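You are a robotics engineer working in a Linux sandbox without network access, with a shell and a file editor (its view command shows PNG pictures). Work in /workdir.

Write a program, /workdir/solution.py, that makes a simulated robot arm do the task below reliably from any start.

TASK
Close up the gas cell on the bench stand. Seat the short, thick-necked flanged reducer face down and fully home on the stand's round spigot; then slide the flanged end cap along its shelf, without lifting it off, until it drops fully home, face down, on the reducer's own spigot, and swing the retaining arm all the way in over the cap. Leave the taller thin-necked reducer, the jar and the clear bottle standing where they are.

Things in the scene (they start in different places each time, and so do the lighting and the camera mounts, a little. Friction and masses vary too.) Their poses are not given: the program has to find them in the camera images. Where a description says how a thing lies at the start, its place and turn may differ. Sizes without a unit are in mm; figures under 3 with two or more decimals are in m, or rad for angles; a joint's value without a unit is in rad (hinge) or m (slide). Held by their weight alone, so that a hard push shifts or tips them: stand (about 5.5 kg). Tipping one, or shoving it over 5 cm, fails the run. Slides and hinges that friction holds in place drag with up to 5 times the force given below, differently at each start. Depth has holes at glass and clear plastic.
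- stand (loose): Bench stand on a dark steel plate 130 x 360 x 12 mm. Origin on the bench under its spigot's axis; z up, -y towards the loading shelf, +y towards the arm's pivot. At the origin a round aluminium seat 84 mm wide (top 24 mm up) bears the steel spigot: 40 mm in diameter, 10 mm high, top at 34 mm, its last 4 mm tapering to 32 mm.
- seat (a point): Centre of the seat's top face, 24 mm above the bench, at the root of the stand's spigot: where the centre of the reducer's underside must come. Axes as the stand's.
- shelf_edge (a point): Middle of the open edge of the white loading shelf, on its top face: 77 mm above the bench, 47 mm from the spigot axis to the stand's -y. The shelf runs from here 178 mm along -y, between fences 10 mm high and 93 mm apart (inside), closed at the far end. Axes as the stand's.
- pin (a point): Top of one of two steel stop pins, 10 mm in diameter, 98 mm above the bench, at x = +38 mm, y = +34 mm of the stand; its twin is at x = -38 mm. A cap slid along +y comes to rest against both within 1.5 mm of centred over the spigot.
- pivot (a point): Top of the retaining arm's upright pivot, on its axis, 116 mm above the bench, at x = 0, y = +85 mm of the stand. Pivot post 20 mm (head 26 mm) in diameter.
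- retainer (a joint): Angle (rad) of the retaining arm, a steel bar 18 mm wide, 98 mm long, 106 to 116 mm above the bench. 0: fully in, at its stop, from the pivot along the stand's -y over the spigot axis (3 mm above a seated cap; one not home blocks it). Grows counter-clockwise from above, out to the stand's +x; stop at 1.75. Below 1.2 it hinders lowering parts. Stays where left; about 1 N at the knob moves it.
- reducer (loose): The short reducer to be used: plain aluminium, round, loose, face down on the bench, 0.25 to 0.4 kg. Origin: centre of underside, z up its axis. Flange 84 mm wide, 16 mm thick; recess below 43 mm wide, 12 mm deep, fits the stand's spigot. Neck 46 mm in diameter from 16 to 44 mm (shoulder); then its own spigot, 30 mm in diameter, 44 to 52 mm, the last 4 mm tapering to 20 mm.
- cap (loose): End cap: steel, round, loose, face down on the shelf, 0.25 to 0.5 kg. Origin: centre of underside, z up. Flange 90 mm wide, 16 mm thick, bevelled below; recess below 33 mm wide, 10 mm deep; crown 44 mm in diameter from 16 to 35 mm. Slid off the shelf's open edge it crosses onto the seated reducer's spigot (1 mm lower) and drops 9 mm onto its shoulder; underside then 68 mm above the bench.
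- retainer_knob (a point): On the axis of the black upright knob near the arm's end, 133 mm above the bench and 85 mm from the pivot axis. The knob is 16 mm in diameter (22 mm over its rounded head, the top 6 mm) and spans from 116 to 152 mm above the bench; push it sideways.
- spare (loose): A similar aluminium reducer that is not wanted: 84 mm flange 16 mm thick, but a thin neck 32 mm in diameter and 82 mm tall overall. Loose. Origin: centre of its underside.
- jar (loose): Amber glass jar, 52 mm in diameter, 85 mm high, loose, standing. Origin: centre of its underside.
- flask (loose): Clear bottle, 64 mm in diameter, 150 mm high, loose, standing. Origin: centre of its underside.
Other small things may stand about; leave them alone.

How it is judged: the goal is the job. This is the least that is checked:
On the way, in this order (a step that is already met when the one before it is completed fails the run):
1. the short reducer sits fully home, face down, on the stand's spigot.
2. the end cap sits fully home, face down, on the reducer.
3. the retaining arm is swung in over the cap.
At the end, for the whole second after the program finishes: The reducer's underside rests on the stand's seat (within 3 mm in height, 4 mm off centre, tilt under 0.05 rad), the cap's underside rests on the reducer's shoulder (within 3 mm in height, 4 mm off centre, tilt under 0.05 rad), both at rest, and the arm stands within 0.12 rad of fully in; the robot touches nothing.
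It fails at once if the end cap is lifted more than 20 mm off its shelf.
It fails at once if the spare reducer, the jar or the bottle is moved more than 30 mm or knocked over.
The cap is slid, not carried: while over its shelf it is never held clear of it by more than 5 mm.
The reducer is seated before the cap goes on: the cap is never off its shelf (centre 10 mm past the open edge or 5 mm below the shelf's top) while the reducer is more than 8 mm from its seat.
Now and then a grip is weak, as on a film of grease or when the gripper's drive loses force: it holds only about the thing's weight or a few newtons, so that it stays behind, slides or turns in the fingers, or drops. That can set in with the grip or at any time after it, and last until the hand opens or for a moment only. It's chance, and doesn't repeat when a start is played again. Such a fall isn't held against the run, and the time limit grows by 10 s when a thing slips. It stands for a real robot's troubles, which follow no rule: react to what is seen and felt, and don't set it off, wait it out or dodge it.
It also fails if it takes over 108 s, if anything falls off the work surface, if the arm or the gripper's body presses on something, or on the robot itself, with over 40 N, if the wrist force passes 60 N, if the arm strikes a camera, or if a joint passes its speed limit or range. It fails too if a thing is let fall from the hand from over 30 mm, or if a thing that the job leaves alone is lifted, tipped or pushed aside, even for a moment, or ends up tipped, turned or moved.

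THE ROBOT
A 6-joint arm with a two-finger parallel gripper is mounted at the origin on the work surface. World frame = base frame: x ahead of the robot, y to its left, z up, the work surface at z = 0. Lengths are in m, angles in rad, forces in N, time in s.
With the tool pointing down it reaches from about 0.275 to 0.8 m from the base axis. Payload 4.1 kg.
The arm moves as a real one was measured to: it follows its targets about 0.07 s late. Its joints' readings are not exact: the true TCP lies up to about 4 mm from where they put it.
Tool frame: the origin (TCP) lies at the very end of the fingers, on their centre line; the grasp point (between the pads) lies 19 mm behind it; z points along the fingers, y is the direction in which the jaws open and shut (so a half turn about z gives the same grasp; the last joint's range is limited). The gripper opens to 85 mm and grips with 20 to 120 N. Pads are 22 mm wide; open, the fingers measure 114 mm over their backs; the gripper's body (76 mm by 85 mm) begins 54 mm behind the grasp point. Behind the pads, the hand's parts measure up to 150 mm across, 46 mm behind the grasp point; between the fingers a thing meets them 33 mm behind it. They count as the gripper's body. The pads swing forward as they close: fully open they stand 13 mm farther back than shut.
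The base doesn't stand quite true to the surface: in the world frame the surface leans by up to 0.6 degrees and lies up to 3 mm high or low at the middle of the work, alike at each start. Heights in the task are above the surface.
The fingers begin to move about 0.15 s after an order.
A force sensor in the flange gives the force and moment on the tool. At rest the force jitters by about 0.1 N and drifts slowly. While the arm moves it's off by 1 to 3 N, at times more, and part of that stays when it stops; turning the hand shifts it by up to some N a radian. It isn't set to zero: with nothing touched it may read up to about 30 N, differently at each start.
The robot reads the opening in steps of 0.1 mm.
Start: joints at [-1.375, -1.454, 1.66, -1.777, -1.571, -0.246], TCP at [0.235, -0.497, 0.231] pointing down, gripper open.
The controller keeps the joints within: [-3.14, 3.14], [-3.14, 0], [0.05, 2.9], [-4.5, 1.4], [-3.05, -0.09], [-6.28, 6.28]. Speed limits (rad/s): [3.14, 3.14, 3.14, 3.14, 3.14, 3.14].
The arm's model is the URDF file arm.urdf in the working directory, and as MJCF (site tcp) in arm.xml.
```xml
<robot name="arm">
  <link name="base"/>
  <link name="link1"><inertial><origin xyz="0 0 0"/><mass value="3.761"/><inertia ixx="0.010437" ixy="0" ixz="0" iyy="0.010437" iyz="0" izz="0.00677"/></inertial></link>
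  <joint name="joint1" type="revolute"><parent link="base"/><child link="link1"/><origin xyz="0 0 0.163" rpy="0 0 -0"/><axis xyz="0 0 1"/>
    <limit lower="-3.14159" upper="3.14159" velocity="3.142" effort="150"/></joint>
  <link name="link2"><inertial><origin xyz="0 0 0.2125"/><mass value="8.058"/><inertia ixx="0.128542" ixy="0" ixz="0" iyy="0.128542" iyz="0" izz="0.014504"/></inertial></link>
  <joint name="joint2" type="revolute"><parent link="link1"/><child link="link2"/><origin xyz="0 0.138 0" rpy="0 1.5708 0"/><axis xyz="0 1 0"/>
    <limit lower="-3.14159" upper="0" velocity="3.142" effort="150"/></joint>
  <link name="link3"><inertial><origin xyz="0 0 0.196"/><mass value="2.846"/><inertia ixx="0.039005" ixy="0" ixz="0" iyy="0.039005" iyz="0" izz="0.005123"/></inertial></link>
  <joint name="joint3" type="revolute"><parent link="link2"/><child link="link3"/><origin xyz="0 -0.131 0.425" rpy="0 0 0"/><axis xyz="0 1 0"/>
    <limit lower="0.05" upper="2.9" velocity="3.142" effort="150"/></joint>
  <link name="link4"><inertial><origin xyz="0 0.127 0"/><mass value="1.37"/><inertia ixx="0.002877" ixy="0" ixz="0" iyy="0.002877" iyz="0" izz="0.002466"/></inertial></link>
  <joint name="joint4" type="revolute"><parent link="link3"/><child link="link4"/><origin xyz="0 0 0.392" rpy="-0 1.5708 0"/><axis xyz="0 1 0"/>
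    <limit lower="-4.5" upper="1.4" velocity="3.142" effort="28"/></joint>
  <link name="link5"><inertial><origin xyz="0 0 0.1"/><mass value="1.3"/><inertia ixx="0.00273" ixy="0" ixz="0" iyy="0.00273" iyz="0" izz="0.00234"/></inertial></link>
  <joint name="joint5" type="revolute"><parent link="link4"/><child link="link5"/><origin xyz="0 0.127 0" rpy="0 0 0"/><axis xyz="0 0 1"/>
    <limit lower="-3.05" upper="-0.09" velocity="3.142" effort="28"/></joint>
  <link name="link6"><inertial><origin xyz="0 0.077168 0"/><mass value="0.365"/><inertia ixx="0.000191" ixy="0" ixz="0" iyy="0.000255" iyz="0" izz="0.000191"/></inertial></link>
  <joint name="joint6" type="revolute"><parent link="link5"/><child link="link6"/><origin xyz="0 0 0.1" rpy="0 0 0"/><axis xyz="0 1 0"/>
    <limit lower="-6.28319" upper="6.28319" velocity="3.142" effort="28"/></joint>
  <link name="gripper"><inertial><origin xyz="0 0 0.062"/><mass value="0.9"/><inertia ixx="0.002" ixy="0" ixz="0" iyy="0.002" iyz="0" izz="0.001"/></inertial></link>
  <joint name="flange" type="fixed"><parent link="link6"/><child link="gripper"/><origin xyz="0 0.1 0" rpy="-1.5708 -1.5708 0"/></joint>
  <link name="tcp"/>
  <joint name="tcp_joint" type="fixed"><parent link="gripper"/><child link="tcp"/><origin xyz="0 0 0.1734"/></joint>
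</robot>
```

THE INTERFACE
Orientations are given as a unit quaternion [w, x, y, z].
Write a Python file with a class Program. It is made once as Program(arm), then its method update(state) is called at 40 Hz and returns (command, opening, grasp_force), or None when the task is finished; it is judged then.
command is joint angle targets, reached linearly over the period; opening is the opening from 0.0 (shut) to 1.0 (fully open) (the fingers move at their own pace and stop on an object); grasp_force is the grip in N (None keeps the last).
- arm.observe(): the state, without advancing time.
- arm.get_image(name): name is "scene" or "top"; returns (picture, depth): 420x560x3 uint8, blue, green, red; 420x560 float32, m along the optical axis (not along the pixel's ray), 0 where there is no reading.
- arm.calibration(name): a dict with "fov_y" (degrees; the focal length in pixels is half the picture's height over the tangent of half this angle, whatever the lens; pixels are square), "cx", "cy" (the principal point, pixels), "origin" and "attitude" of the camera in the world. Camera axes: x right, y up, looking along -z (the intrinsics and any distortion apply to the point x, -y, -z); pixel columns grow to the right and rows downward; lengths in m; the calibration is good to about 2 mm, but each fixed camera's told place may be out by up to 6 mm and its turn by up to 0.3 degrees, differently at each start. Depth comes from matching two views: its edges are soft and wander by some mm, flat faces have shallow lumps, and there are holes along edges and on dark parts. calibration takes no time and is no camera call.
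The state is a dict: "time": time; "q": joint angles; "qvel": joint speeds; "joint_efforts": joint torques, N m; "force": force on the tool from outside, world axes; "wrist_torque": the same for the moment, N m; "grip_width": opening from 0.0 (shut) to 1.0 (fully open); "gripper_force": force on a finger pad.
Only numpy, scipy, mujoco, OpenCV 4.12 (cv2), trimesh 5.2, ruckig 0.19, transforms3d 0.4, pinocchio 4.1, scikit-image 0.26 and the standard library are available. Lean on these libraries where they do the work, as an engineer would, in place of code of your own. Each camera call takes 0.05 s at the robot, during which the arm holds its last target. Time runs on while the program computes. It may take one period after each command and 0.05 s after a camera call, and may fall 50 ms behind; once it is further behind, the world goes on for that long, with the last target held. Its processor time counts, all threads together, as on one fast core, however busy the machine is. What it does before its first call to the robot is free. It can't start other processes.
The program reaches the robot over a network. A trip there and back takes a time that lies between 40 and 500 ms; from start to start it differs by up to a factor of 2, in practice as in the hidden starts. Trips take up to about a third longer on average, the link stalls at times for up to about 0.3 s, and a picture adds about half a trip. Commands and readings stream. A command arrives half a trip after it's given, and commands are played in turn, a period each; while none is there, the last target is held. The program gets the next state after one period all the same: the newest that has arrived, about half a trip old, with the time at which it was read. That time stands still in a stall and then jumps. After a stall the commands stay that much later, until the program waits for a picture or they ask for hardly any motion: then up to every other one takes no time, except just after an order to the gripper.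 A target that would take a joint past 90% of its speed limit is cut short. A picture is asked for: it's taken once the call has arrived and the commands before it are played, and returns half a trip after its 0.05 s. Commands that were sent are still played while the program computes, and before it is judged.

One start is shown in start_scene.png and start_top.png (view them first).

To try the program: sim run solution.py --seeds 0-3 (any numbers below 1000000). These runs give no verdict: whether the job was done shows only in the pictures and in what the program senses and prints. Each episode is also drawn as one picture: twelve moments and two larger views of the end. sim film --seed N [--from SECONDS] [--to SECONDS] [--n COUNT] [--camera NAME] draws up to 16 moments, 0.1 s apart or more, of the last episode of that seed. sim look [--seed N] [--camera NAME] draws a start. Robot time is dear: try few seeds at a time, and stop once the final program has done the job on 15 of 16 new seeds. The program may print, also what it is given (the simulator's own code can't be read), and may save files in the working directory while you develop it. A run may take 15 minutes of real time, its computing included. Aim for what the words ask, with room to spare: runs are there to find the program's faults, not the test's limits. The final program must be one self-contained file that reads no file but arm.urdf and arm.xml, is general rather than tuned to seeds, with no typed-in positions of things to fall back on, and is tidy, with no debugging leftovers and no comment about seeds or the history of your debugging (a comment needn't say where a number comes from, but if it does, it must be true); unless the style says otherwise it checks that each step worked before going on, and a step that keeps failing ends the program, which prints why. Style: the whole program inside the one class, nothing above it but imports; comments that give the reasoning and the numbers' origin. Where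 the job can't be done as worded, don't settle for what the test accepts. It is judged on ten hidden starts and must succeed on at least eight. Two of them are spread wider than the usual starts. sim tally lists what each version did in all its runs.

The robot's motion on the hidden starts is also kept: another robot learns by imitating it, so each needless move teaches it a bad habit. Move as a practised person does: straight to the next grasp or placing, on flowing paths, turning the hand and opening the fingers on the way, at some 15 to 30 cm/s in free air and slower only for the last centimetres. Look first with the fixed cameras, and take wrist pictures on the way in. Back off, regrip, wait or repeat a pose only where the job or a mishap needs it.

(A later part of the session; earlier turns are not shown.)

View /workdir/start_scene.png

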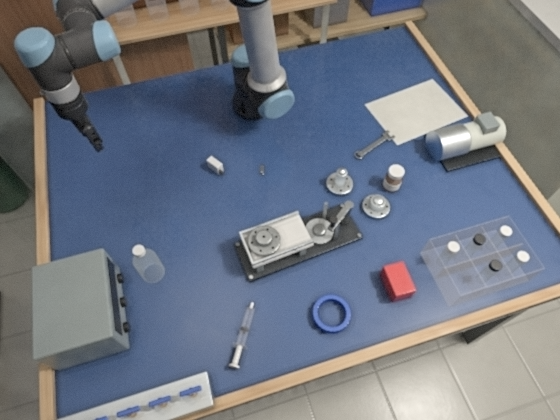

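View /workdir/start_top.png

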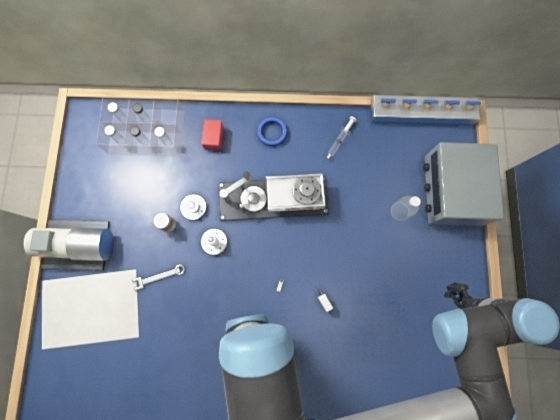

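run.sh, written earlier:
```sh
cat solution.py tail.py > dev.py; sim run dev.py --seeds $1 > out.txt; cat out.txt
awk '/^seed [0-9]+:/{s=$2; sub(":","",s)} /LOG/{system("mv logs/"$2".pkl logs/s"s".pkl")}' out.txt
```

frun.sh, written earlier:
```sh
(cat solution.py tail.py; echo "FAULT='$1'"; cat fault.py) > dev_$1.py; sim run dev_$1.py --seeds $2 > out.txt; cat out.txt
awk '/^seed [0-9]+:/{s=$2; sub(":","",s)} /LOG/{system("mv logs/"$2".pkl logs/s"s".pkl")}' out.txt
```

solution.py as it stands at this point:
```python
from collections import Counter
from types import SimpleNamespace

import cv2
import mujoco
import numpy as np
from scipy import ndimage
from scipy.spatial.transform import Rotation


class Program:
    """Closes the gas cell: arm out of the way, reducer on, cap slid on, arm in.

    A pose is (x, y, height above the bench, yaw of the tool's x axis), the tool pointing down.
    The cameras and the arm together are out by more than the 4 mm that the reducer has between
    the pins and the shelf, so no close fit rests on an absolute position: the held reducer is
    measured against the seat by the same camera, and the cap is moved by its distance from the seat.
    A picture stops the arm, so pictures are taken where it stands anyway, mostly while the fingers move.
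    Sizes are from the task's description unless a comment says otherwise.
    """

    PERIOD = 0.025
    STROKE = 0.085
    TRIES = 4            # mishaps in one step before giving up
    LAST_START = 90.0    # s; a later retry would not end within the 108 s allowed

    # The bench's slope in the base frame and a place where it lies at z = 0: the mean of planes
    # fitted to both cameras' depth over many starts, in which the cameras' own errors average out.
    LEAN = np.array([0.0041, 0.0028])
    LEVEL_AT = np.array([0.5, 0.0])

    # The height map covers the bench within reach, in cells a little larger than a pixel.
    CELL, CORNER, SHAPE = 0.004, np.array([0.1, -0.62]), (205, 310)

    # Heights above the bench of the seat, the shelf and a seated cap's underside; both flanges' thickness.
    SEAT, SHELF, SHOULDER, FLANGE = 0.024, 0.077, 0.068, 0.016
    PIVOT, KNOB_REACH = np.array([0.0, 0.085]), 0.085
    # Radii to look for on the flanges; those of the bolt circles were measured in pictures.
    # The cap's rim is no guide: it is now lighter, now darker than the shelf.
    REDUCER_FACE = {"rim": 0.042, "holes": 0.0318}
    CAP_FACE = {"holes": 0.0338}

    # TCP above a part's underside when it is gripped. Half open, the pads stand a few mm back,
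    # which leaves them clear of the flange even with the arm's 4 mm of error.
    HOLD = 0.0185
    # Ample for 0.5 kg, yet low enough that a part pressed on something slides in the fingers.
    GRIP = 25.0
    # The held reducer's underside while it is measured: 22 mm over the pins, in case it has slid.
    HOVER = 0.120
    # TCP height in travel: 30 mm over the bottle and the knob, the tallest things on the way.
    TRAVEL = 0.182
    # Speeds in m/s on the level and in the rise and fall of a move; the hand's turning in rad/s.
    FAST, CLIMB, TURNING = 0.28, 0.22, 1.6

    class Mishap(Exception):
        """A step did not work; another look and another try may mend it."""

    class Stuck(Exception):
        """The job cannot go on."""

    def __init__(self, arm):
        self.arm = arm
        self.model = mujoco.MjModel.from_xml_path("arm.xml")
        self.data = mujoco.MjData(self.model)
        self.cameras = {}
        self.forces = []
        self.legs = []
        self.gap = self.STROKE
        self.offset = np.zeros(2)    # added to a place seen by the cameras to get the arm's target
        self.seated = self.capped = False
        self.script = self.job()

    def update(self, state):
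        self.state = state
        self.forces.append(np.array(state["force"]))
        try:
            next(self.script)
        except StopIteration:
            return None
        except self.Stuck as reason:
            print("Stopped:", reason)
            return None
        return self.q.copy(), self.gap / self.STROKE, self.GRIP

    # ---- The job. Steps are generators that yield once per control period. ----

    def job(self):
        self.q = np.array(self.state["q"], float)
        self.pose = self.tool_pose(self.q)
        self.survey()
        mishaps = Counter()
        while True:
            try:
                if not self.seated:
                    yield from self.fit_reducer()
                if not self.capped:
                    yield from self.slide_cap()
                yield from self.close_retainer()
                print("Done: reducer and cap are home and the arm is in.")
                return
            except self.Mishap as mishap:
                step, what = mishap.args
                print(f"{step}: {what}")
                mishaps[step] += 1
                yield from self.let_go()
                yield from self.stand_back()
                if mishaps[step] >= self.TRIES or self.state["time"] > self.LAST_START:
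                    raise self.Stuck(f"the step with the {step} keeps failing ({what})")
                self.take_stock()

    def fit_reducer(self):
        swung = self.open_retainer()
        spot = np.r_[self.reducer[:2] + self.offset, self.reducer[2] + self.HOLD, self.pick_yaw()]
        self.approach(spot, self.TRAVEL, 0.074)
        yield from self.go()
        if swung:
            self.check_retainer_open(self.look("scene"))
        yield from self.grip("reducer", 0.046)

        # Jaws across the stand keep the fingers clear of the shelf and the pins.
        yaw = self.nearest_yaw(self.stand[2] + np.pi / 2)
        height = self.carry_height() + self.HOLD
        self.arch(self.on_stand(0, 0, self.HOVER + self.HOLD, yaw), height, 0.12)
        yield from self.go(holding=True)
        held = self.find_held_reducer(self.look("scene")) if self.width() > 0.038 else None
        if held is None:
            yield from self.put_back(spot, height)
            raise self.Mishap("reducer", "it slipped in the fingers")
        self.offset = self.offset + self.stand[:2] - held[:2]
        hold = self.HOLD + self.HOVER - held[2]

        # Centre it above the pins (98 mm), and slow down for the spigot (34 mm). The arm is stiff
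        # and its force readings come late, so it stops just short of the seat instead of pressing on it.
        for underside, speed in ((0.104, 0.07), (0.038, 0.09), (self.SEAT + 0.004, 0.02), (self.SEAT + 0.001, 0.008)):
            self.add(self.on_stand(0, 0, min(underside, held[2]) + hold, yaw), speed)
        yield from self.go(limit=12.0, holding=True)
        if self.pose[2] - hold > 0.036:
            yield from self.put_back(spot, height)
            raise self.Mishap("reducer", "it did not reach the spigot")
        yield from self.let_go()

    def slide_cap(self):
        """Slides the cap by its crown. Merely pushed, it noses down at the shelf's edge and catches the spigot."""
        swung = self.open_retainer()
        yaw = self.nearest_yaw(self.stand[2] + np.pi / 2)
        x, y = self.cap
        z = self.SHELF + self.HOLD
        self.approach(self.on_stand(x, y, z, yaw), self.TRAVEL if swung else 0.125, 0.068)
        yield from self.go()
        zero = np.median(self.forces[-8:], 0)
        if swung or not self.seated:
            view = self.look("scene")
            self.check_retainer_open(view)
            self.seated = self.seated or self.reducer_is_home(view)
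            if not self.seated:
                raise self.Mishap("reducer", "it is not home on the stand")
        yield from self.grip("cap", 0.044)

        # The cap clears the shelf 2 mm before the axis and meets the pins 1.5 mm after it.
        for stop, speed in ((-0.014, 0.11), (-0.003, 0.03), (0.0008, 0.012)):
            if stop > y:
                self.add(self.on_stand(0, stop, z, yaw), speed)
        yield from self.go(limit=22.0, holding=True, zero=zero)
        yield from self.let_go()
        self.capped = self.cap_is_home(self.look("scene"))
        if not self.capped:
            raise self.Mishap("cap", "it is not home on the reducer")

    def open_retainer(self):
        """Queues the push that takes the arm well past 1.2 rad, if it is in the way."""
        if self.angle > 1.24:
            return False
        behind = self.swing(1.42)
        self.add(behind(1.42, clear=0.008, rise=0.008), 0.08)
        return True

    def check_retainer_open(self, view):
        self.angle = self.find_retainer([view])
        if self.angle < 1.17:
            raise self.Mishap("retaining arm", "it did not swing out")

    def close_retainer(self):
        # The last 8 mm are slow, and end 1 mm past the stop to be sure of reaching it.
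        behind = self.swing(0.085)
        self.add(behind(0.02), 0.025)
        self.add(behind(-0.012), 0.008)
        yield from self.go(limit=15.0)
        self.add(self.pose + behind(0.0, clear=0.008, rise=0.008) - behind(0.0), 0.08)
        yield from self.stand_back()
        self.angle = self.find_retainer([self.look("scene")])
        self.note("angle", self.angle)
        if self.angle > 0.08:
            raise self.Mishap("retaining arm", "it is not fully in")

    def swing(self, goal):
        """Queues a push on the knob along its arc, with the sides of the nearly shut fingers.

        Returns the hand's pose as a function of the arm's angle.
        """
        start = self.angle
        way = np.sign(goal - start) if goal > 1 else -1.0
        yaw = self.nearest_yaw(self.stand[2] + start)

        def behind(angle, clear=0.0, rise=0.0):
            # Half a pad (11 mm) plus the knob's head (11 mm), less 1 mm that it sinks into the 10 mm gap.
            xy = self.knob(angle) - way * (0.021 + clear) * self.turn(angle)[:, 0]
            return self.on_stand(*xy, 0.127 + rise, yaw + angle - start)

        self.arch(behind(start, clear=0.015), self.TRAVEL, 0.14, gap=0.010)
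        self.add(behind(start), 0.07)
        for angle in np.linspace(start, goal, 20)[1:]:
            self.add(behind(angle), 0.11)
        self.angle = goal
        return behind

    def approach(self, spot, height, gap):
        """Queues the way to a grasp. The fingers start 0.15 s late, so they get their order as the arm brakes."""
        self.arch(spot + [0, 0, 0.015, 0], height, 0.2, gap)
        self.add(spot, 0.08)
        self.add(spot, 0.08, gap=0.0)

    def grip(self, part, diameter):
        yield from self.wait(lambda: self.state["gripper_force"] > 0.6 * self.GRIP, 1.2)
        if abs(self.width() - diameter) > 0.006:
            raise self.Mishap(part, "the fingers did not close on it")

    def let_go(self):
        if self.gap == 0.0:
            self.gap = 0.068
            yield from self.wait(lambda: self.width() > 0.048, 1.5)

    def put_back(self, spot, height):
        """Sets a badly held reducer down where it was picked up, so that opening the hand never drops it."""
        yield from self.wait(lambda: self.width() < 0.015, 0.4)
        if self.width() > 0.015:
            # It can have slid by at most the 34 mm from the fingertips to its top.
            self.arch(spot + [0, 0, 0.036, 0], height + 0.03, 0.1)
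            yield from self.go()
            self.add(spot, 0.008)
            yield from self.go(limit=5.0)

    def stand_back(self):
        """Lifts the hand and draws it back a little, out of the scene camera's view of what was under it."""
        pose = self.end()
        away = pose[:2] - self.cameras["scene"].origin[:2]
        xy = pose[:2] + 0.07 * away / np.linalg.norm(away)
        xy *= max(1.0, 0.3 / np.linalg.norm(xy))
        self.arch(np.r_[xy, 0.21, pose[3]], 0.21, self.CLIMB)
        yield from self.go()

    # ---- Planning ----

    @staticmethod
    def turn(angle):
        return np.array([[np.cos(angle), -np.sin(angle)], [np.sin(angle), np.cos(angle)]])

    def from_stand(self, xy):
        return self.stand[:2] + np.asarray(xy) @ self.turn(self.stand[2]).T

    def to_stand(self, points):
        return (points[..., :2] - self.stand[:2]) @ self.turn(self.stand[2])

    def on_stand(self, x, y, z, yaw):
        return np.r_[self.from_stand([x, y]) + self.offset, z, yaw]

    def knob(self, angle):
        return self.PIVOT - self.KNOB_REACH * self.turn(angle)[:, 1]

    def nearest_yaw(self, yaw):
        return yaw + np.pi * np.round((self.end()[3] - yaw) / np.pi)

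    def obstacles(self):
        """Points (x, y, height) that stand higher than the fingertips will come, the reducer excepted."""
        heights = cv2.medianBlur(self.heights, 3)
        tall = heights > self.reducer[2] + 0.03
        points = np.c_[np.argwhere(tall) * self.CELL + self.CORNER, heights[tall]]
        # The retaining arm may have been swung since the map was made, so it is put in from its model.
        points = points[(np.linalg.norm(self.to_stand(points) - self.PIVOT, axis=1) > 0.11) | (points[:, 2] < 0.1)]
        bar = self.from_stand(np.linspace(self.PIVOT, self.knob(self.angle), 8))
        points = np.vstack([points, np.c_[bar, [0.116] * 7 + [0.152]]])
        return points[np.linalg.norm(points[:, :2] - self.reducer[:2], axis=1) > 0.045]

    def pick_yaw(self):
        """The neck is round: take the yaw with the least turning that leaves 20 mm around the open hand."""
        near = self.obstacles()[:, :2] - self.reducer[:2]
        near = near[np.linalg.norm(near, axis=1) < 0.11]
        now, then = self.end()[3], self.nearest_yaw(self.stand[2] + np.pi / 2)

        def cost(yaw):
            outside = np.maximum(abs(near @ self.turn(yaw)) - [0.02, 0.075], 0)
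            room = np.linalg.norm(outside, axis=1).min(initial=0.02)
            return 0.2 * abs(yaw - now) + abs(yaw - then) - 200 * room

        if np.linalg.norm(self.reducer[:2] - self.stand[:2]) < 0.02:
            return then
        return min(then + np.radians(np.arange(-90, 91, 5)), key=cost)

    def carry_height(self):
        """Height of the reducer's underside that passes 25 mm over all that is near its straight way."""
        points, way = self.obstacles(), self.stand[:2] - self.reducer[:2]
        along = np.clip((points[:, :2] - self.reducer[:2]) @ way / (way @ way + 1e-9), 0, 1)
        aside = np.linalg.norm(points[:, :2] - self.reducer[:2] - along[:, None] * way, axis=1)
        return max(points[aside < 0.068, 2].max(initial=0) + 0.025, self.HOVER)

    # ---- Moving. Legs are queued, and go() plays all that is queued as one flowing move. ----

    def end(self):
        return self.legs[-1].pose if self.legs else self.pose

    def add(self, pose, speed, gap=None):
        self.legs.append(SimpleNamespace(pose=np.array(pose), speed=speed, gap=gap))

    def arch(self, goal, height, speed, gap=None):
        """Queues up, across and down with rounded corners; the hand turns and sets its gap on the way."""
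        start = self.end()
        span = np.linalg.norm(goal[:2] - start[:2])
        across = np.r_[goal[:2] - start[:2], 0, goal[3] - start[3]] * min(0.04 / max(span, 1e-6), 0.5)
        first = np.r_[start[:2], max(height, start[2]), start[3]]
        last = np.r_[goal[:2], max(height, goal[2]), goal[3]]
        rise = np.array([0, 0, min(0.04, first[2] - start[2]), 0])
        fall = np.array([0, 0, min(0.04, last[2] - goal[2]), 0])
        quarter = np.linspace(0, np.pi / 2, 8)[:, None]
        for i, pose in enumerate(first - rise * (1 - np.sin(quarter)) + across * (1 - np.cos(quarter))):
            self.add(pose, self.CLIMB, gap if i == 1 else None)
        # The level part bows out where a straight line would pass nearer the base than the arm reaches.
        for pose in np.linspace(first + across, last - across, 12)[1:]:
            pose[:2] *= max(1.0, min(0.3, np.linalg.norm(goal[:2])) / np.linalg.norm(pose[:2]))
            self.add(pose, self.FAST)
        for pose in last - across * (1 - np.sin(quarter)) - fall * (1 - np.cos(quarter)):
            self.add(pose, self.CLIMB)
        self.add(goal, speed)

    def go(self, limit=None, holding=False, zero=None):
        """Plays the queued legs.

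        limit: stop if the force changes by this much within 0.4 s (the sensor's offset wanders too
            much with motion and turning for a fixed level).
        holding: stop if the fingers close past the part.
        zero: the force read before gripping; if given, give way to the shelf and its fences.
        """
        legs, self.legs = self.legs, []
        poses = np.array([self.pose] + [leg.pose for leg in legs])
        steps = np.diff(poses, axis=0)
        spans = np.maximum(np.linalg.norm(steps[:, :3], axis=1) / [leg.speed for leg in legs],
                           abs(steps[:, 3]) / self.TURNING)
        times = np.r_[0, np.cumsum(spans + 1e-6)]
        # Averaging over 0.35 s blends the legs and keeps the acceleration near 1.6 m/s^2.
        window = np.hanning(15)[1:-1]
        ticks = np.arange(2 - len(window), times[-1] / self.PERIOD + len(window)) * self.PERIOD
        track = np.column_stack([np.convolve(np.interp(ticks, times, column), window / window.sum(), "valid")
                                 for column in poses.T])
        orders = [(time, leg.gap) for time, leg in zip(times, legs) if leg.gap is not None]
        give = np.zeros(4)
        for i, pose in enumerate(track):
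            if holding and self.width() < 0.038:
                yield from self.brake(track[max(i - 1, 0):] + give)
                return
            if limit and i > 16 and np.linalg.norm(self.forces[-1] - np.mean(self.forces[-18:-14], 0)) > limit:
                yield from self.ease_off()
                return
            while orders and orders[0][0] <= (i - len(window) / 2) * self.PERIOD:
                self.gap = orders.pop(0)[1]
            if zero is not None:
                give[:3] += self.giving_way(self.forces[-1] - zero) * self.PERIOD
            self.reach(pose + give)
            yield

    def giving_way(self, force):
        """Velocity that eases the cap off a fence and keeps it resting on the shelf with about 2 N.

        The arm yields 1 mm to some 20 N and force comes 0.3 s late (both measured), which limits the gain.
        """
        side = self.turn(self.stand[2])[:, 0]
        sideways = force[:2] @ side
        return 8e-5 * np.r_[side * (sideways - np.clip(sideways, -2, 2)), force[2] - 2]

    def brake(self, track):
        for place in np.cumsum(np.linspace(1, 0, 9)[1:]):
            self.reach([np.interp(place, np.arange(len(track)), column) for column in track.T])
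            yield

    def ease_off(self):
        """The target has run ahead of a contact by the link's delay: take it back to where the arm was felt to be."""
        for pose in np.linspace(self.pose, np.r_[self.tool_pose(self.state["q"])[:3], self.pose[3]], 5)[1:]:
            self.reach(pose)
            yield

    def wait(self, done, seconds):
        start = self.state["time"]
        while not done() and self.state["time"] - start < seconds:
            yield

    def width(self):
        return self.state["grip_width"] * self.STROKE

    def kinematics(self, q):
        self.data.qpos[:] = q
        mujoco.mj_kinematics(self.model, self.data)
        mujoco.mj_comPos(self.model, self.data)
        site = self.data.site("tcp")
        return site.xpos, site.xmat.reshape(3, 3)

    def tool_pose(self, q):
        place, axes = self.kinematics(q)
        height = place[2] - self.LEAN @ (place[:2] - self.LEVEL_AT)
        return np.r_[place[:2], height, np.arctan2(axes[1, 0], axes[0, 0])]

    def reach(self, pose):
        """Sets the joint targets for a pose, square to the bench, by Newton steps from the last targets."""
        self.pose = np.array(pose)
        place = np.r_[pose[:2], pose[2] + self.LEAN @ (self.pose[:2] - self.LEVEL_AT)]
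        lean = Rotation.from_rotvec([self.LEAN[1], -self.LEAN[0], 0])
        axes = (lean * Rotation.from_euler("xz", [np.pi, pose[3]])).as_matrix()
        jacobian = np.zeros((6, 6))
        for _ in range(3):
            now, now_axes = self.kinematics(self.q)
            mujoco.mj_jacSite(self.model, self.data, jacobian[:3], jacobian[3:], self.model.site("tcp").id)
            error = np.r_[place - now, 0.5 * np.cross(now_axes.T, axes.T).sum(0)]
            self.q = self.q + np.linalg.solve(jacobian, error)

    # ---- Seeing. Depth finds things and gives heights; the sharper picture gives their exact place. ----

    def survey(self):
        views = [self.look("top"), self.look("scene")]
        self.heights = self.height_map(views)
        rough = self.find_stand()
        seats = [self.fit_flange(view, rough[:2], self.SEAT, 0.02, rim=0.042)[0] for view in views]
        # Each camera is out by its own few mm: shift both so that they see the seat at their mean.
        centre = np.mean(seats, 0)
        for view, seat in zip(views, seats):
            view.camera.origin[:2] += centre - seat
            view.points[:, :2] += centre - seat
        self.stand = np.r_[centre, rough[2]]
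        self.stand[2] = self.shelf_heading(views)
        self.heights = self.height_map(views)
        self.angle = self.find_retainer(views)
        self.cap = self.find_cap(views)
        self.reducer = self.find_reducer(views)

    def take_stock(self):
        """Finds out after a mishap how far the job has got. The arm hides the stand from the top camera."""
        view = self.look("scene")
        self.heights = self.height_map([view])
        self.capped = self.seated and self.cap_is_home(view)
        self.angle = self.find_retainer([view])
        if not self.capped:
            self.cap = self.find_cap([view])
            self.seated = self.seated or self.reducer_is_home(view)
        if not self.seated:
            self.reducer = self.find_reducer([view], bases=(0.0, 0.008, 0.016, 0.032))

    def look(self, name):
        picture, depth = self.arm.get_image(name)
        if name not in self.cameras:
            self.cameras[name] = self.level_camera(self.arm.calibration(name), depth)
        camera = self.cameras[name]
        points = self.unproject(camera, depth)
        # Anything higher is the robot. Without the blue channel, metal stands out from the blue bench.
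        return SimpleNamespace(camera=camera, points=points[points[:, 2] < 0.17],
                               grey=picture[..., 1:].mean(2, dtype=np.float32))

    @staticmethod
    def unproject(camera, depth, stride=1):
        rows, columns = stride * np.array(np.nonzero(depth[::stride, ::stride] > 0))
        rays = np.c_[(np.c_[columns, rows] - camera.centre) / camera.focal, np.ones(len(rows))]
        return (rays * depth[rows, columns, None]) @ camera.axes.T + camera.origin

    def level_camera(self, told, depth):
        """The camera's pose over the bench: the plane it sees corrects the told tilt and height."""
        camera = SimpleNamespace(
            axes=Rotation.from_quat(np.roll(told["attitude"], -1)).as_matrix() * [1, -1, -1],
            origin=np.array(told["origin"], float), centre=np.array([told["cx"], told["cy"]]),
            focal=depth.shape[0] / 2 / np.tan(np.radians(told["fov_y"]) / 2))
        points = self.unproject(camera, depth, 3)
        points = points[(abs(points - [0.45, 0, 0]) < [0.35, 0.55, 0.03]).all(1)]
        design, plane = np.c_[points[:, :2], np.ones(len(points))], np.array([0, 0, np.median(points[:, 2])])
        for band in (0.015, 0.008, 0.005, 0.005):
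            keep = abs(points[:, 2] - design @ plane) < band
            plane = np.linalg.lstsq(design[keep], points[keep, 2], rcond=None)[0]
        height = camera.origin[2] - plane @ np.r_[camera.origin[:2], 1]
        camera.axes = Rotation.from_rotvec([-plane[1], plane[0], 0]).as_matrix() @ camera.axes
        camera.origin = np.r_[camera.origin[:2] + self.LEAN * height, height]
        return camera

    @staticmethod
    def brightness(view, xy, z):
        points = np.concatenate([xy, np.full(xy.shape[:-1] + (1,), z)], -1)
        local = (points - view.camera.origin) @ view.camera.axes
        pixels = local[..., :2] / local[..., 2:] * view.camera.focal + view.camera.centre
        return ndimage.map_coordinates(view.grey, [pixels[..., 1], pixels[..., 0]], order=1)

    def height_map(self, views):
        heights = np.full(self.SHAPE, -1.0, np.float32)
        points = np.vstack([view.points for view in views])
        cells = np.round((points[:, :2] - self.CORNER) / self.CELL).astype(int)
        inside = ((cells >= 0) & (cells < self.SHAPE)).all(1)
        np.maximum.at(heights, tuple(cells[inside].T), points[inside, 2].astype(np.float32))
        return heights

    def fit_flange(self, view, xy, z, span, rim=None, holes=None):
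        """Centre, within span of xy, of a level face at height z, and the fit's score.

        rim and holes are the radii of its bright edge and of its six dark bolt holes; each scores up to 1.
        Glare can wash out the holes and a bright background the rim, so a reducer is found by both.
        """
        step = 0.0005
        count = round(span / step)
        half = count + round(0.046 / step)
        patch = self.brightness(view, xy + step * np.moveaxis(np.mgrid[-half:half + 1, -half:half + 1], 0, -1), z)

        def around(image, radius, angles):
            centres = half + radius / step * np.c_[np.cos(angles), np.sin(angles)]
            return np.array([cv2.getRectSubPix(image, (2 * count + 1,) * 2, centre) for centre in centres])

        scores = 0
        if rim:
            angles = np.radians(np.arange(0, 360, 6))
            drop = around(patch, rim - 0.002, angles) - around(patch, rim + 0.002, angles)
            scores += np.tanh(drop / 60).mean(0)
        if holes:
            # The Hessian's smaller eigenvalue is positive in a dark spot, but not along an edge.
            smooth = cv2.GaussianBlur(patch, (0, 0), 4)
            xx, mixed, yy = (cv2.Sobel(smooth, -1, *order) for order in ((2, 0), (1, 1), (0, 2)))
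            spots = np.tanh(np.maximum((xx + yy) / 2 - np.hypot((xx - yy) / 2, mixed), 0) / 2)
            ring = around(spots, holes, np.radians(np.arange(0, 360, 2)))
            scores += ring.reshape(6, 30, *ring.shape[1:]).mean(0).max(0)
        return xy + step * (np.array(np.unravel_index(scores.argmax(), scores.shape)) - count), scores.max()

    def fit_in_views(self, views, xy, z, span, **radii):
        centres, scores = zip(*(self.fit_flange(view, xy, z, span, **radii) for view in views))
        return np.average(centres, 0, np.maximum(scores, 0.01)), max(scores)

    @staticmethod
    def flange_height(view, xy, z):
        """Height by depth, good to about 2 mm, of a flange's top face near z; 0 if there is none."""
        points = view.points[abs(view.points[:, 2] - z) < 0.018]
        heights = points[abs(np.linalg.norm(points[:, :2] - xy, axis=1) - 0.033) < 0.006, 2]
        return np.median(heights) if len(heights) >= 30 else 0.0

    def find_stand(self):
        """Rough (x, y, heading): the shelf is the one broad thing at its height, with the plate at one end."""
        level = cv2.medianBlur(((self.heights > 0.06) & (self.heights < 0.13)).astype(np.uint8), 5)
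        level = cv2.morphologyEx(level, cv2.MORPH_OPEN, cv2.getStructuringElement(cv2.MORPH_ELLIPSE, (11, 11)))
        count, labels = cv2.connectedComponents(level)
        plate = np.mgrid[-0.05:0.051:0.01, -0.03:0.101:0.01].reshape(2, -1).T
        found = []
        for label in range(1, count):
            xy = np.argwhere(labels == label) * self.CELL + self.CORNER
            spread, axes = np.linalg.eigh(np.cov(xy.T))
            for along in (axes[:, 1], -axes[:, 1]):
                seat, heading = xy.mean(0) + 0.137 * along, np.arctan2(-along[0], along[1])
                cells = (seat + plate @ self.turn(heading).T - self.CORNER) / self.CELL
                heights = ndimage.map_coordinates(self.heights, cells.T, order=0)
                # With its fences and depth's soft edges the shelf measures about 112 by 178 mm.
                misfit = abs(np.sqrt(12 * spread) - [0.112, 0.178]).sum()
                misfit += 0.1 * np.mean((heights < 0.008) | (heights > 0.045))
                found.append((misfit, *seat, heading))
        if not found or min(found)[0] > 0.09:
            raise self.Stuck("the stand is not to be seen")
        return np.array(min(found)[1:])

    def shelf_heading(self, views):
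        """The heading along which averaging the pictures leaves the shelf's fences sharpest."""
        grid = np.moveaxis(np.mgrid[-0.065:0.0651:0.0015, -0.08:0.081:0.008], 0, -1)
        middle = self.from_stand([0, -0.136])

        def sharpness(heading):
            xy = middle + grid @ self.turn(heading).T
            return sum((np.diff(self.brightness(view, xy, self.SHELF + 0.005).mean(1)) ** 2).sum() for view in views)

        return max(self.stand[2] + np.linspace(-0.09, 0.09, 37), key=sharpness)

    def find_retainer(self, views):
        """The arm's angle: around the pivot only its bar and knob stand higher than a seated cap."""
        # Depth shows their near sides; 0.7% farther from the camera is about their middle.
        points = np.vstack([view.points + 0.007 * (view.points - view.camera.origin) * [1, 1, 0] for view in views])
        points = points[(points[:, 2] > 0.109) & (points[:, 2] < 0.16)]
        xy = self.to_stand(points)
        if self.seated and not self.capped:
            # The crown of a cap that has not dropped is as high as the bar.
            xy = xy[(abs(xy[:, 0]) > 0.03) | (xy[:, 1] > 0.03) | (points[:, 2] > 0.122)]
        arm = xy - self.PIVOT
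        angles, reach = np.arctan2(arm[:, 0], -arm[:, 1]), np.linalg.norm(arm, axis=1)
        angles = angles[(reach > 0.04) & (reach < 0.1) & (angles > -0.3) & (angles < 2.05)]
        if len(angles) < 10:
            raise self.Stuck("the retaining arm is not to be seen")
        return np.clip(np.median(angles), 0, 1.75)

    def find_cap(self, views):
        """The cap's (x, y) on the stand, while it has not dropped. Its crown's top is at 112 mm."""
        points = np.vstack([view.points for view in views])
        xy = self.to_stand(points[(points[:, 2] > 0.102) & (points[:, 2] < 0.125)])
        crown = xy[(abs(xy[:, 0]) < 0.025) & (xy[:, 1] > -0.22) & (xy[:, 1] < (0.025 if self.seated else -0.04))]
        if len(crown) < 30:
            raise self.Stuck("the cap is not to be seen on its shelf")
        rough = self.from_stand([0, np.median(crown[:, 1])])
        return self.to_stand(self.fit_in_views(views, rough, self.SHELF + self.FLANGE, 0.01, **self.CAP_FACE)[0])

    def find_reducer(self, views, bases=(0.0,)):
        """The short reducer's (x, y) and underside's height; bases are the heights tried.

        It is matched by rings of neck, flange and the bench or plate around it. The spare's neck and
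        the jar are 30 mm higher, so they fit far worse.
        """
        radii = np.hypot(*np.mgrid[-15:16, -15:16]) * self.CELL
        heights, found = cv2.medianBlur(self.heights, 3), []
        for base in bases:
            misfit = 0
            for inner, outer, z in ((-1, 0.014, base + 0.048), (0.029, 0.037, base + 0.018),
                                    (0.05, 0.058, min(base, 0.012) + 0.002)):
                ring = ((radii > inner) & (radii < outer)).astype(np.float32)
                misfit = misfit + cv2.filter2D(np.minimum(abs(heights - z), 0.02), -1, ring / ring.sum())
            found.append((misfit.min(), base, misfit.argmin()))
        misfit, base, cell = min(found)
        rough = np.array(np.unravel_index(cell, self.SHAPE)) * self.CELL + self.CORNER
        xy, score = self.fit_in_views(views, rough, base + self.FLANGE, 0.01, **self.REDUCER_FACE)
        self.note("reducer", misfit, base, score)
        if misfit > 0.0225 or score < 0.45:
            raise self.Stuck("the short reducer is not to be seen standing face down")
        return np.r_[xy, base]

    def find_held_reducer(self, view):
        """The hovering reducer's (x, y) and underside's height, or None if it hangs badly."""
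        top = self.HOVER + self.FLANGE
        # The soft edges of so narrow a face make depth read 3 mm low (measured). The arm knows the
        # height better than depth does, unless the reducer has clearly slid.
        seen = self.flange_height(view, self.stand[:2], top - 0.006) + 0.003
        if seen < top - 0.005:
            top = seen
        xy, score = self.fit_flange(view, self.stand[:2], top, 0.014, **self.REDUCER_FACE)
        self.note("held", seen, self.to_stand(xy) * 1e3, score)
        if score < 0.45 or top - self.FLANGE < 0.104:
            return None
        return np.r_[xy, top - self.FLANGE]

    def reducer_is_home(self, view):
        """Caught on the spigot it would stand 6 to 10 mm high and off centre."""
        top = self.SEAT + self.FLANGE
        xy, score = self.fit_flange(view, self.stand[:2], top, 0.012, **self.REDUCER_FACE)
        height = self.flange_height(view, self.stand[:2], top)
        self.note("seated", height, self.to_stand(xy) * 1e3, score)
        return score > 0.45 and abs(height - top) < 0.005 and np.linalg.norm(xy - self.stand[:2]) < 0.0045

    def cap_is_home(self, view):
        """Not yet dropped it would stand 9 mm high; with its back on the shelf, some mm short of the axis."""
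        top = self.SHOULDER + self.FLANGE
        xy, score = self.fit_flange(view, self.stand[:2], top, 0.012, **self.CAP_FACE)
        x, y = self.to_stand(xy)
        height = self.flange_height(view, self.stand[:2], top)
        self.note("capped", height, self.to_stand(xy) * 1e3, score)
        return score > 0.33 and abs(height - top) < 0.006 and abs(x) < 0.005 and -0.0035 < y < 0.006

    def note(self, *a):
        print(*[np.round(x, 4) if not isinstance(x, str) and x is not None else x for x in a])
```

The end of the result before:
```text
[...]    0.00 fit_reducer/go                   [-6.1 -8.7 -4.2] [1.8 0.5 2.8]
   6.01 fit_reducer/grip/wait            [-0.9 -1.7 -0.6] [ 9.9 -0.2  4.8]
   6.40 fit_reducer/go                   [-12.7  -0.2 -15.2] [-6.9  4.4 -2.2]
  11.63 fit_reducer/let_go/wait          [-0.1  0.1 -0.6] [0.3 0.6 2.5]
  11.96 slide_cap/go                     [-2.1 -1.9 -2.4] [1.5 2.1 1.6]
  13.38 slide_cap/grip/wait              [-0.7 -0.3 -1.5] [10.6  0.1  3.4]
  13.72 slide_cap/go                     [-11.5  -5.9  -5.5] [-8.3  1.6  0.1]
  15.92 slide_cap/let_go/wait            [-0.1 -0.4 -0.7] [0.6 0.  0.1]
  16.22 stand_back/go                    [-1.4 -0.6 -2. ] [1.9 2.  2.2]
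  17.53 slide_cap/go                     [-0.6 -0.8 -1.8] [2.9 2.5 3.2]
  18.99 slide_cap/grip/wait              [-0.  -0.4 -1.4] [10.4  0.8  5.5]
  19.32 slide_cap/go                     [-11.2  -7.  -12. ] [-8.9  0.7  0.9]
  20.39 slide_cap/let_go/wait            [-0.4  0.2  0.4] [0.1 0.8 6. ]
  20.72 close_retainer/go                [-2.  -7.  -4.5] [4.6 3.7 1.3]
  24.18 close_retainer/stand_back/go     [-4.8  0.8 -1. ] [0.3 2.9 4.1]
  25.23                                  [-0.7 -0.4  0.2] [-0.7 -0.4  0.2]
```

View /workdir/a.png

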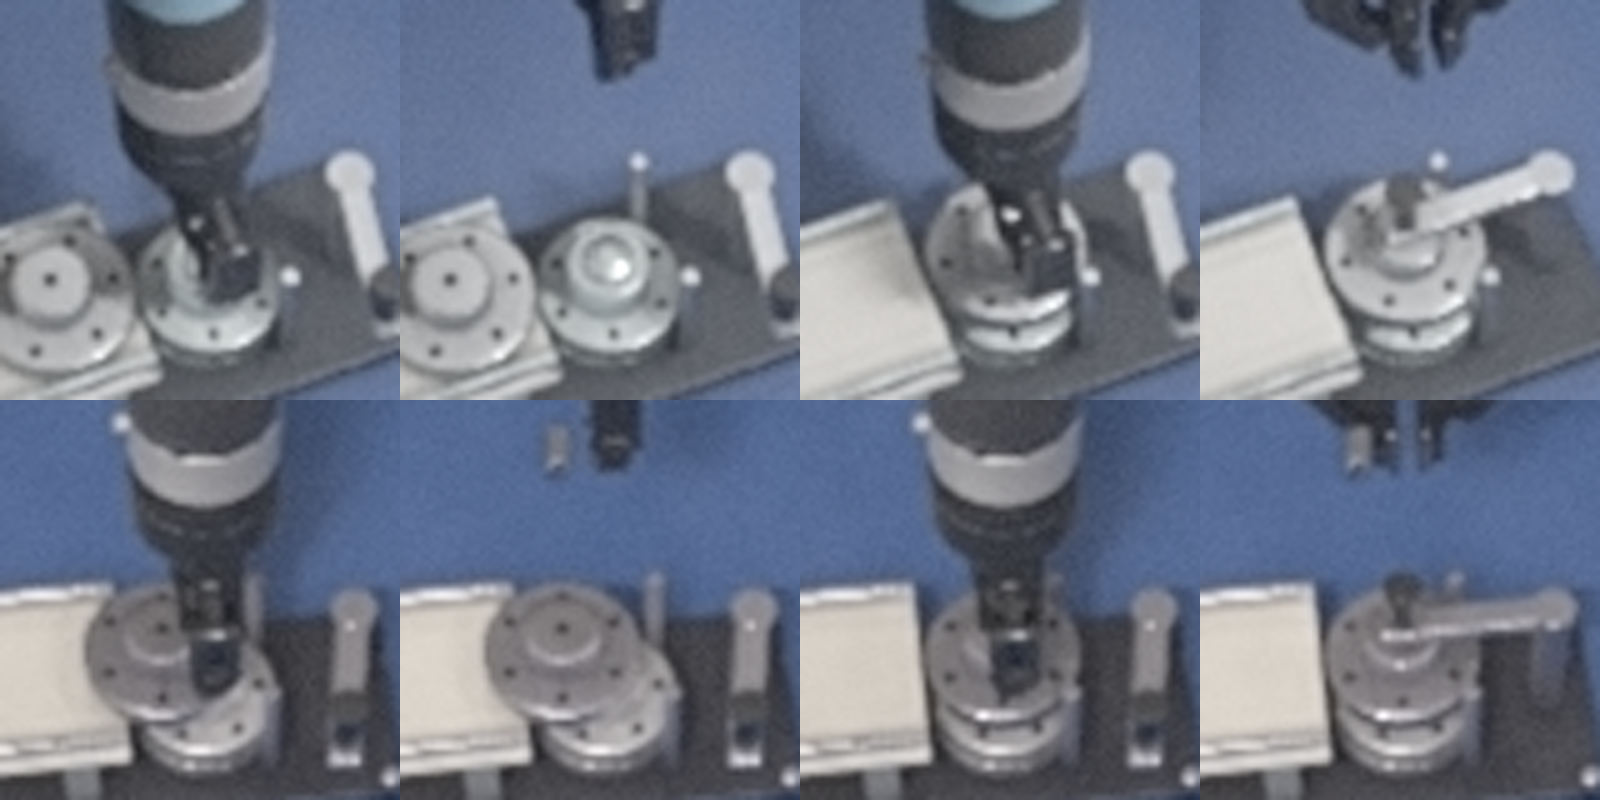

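```bash
cd /workdir; python3 - <<'E'
import re
s=open('solution.py').read()
def rep(a,b):
    global s
    assert s.count(a)==1,(a,s.count(a)); s=s.replace(a,b)
s=s[:s.index("\n    def note(")]
s=re.sub(r" +self\.note\(.*\n","",s)
rep("""    # Ample for 0.5 kg, yet low enough that a part pressed on something slides in the fingers.
    GRIP = 25.0""","""    # Four times the heavier part's weight. Any more only raises the force at which a jammed part gives.
    GRIP = 20.0""")
rep("over many starts","over a dozen starts")
rep("Merely pushed, it noses down at the shelf's edge and catches the spigot.","Merely pushed, it can nose down at the shelf's edge and catch the spigot.")
rep("self.swing(1.42)","self.swing(1.42, way=1)")
rep("self.swing(0.085)","self.swing(0.085, way=-1)")
rep("def swing(self, goal):","def swing(self, goal, way):")
rep("        way = np.sign(goal - start) if goal > 1 else -1.0\n","")
rep("        Returns the hand's pose as a function of the arm's angle.","        way is 1 for out and -1 for in. Returns the hand's pose as a function of the arm's angle.")
rep('''how far the job has got. The arm hides the stand from the top camera."""
        view = self.look("scene")
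        self.heights = self.height_map([view])
''','''how far the job has got. The arm may hide the stand from the top camera."""
        view = self.look("scene")
''')
rep("""            self.reducer = self.find_reducer([view], bases=(0.0, 0.008, 0.016, 0.032))""","""            # It may have landed on the bench, on the plate or its edge, or on top of the spigot.
            views = [view, self.look("top")]
            self.heights = self.height_map(views)
            self.reducer = self.find_reducer(views, bases=(0.0, 0.008, 0.016, 0.032))""")
rep("""        centres, scores = zip(""","""        \"\"\"The same over several views, weighted so steeply that a hidden one hardly counts.\"\"\"
        centres, scores = zip(""")
rep("np.maximum(scores, 0.01))","np.maximum(scores, 0.01) ** 3)")
rep("""        if misfit > 0.0225 or""","""        # In test pictures the reducer's misfit stayed under 20 mm and that of anything else over 24 mm.
        if misfit > 0.0225 or""")
rep("stayed under 20 mm","was at most 20 mm")
rep("""        self.legs = []
        self.gap""","""        self.legs = []
        self.state = self.q = self.pose = None    # last reading; last joint and tool targets
        self.stand = self.angle = self.cap = self.reducer = self.heights = None    # set by survey()
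        self.gap""")
open('solution.py','w').write(s)
E
cat >> fault.py <<'E'
    def find_held_reducer(s, v):
        if FAULT == 'putback' and not s.done:
            s.done = True; return None
        return super().find_held_reducer(v)
E
bash frun.sh putback 24; bash run.sh 30-37 | grep -v -e drawn -e LOG
```

```text
seed 24: ran (39.48 s, 0.35 s of it while the program computed)
  peaks (forces smoothed over 0.04 s; joint_speed as a share of its limit): {'wrist_N': 22.2, 'joint_speed': 0.36}
  printed:
    reducer: it slipped in the fingers
    Done: reducer and cap are home and the arm is in.
    LOG 67981
seed 24 drawn, picture: /workdir/pics/film_32_24.png
1 run
seed 30: ran (26.62 s, 0.29 s of it while the program computed)
  peaks (forces smoothed over 0.04 s; joint_speed as a share of its limit): {'wrist_N': 10.08, 'joint_speed': 0.35}
  printed:
    reducer: it slipped in the fingers
    Done: reducer and cap are home and the arm is in.
seed 31: ran (21.97 s, 0.2 s of it while the program computed)
  peaks (forces smoothed over 0.04 s; joint_speed as a share of its limit): {'wrist_N': 11.55, 'joint_speed': 0.4}
  printed:
    Done: reducer and cap are home and the arm is in.
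seed 32: ran (21.02 s, 0.1 s of it while the program computed)
  peaks (forces smoothed over 0.04 s; joint_speed as a share of its limit): {'wrist_N': 7.78, 'joint_speed': 0.36}
  printed:
    Done: reducer and cap are home and the arm is in.
seed 33: ran (21.07 s, 0.12 s of it while the program computed)
  peaks (forces smoothed over 0.04 s; joint_speed as a share of its limit): {'wrist_N': 7.53, 'joint_speed': 0.37}
  printed:
    Done: reducer and cap are home and the arm is in.
seed 34: ran (21.06 s, 0.13 s of it while the program computed)
  peaks (forces smoothed over 0.04 s; joint_speed as a share of its limit): {'wrist_N': 7.6, 'joint_speed': 0.39}
  printed:
    Done: reducer and cap are home and the arm is in.
seed 35: ran (22.94 s, 0.15 s of it while the program computed)
  peaks (forces smoothed over 0.04 s; joint_speed as a share of its limit): {'wrist_N': 5.42, 'joint_speed': 0.35}
  printed:
    Done: reducer and cap are home and the arm is in.
seed 36: ran (22.87 s, 0.23 s of it while the program computed)
  peaks (forces smoothed over 0.04 s; joint_speed as a share of its limit): {'wrist_N': 11.77, 'joint_speed': 0.39}
  printed:
    Done: reducer and cap are home and the arm is in.
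seed 37: ran (20.5 s, 0.09 s of it while the program computed)
  peaks (forces smoothed over 0.04 s; joint_speed as a share of its limit): {'wrist_N': 9.96, 'joint_speed': 0.43}
  printed:
    Done: reducer and cap are home and the arm is in.
8 run
```

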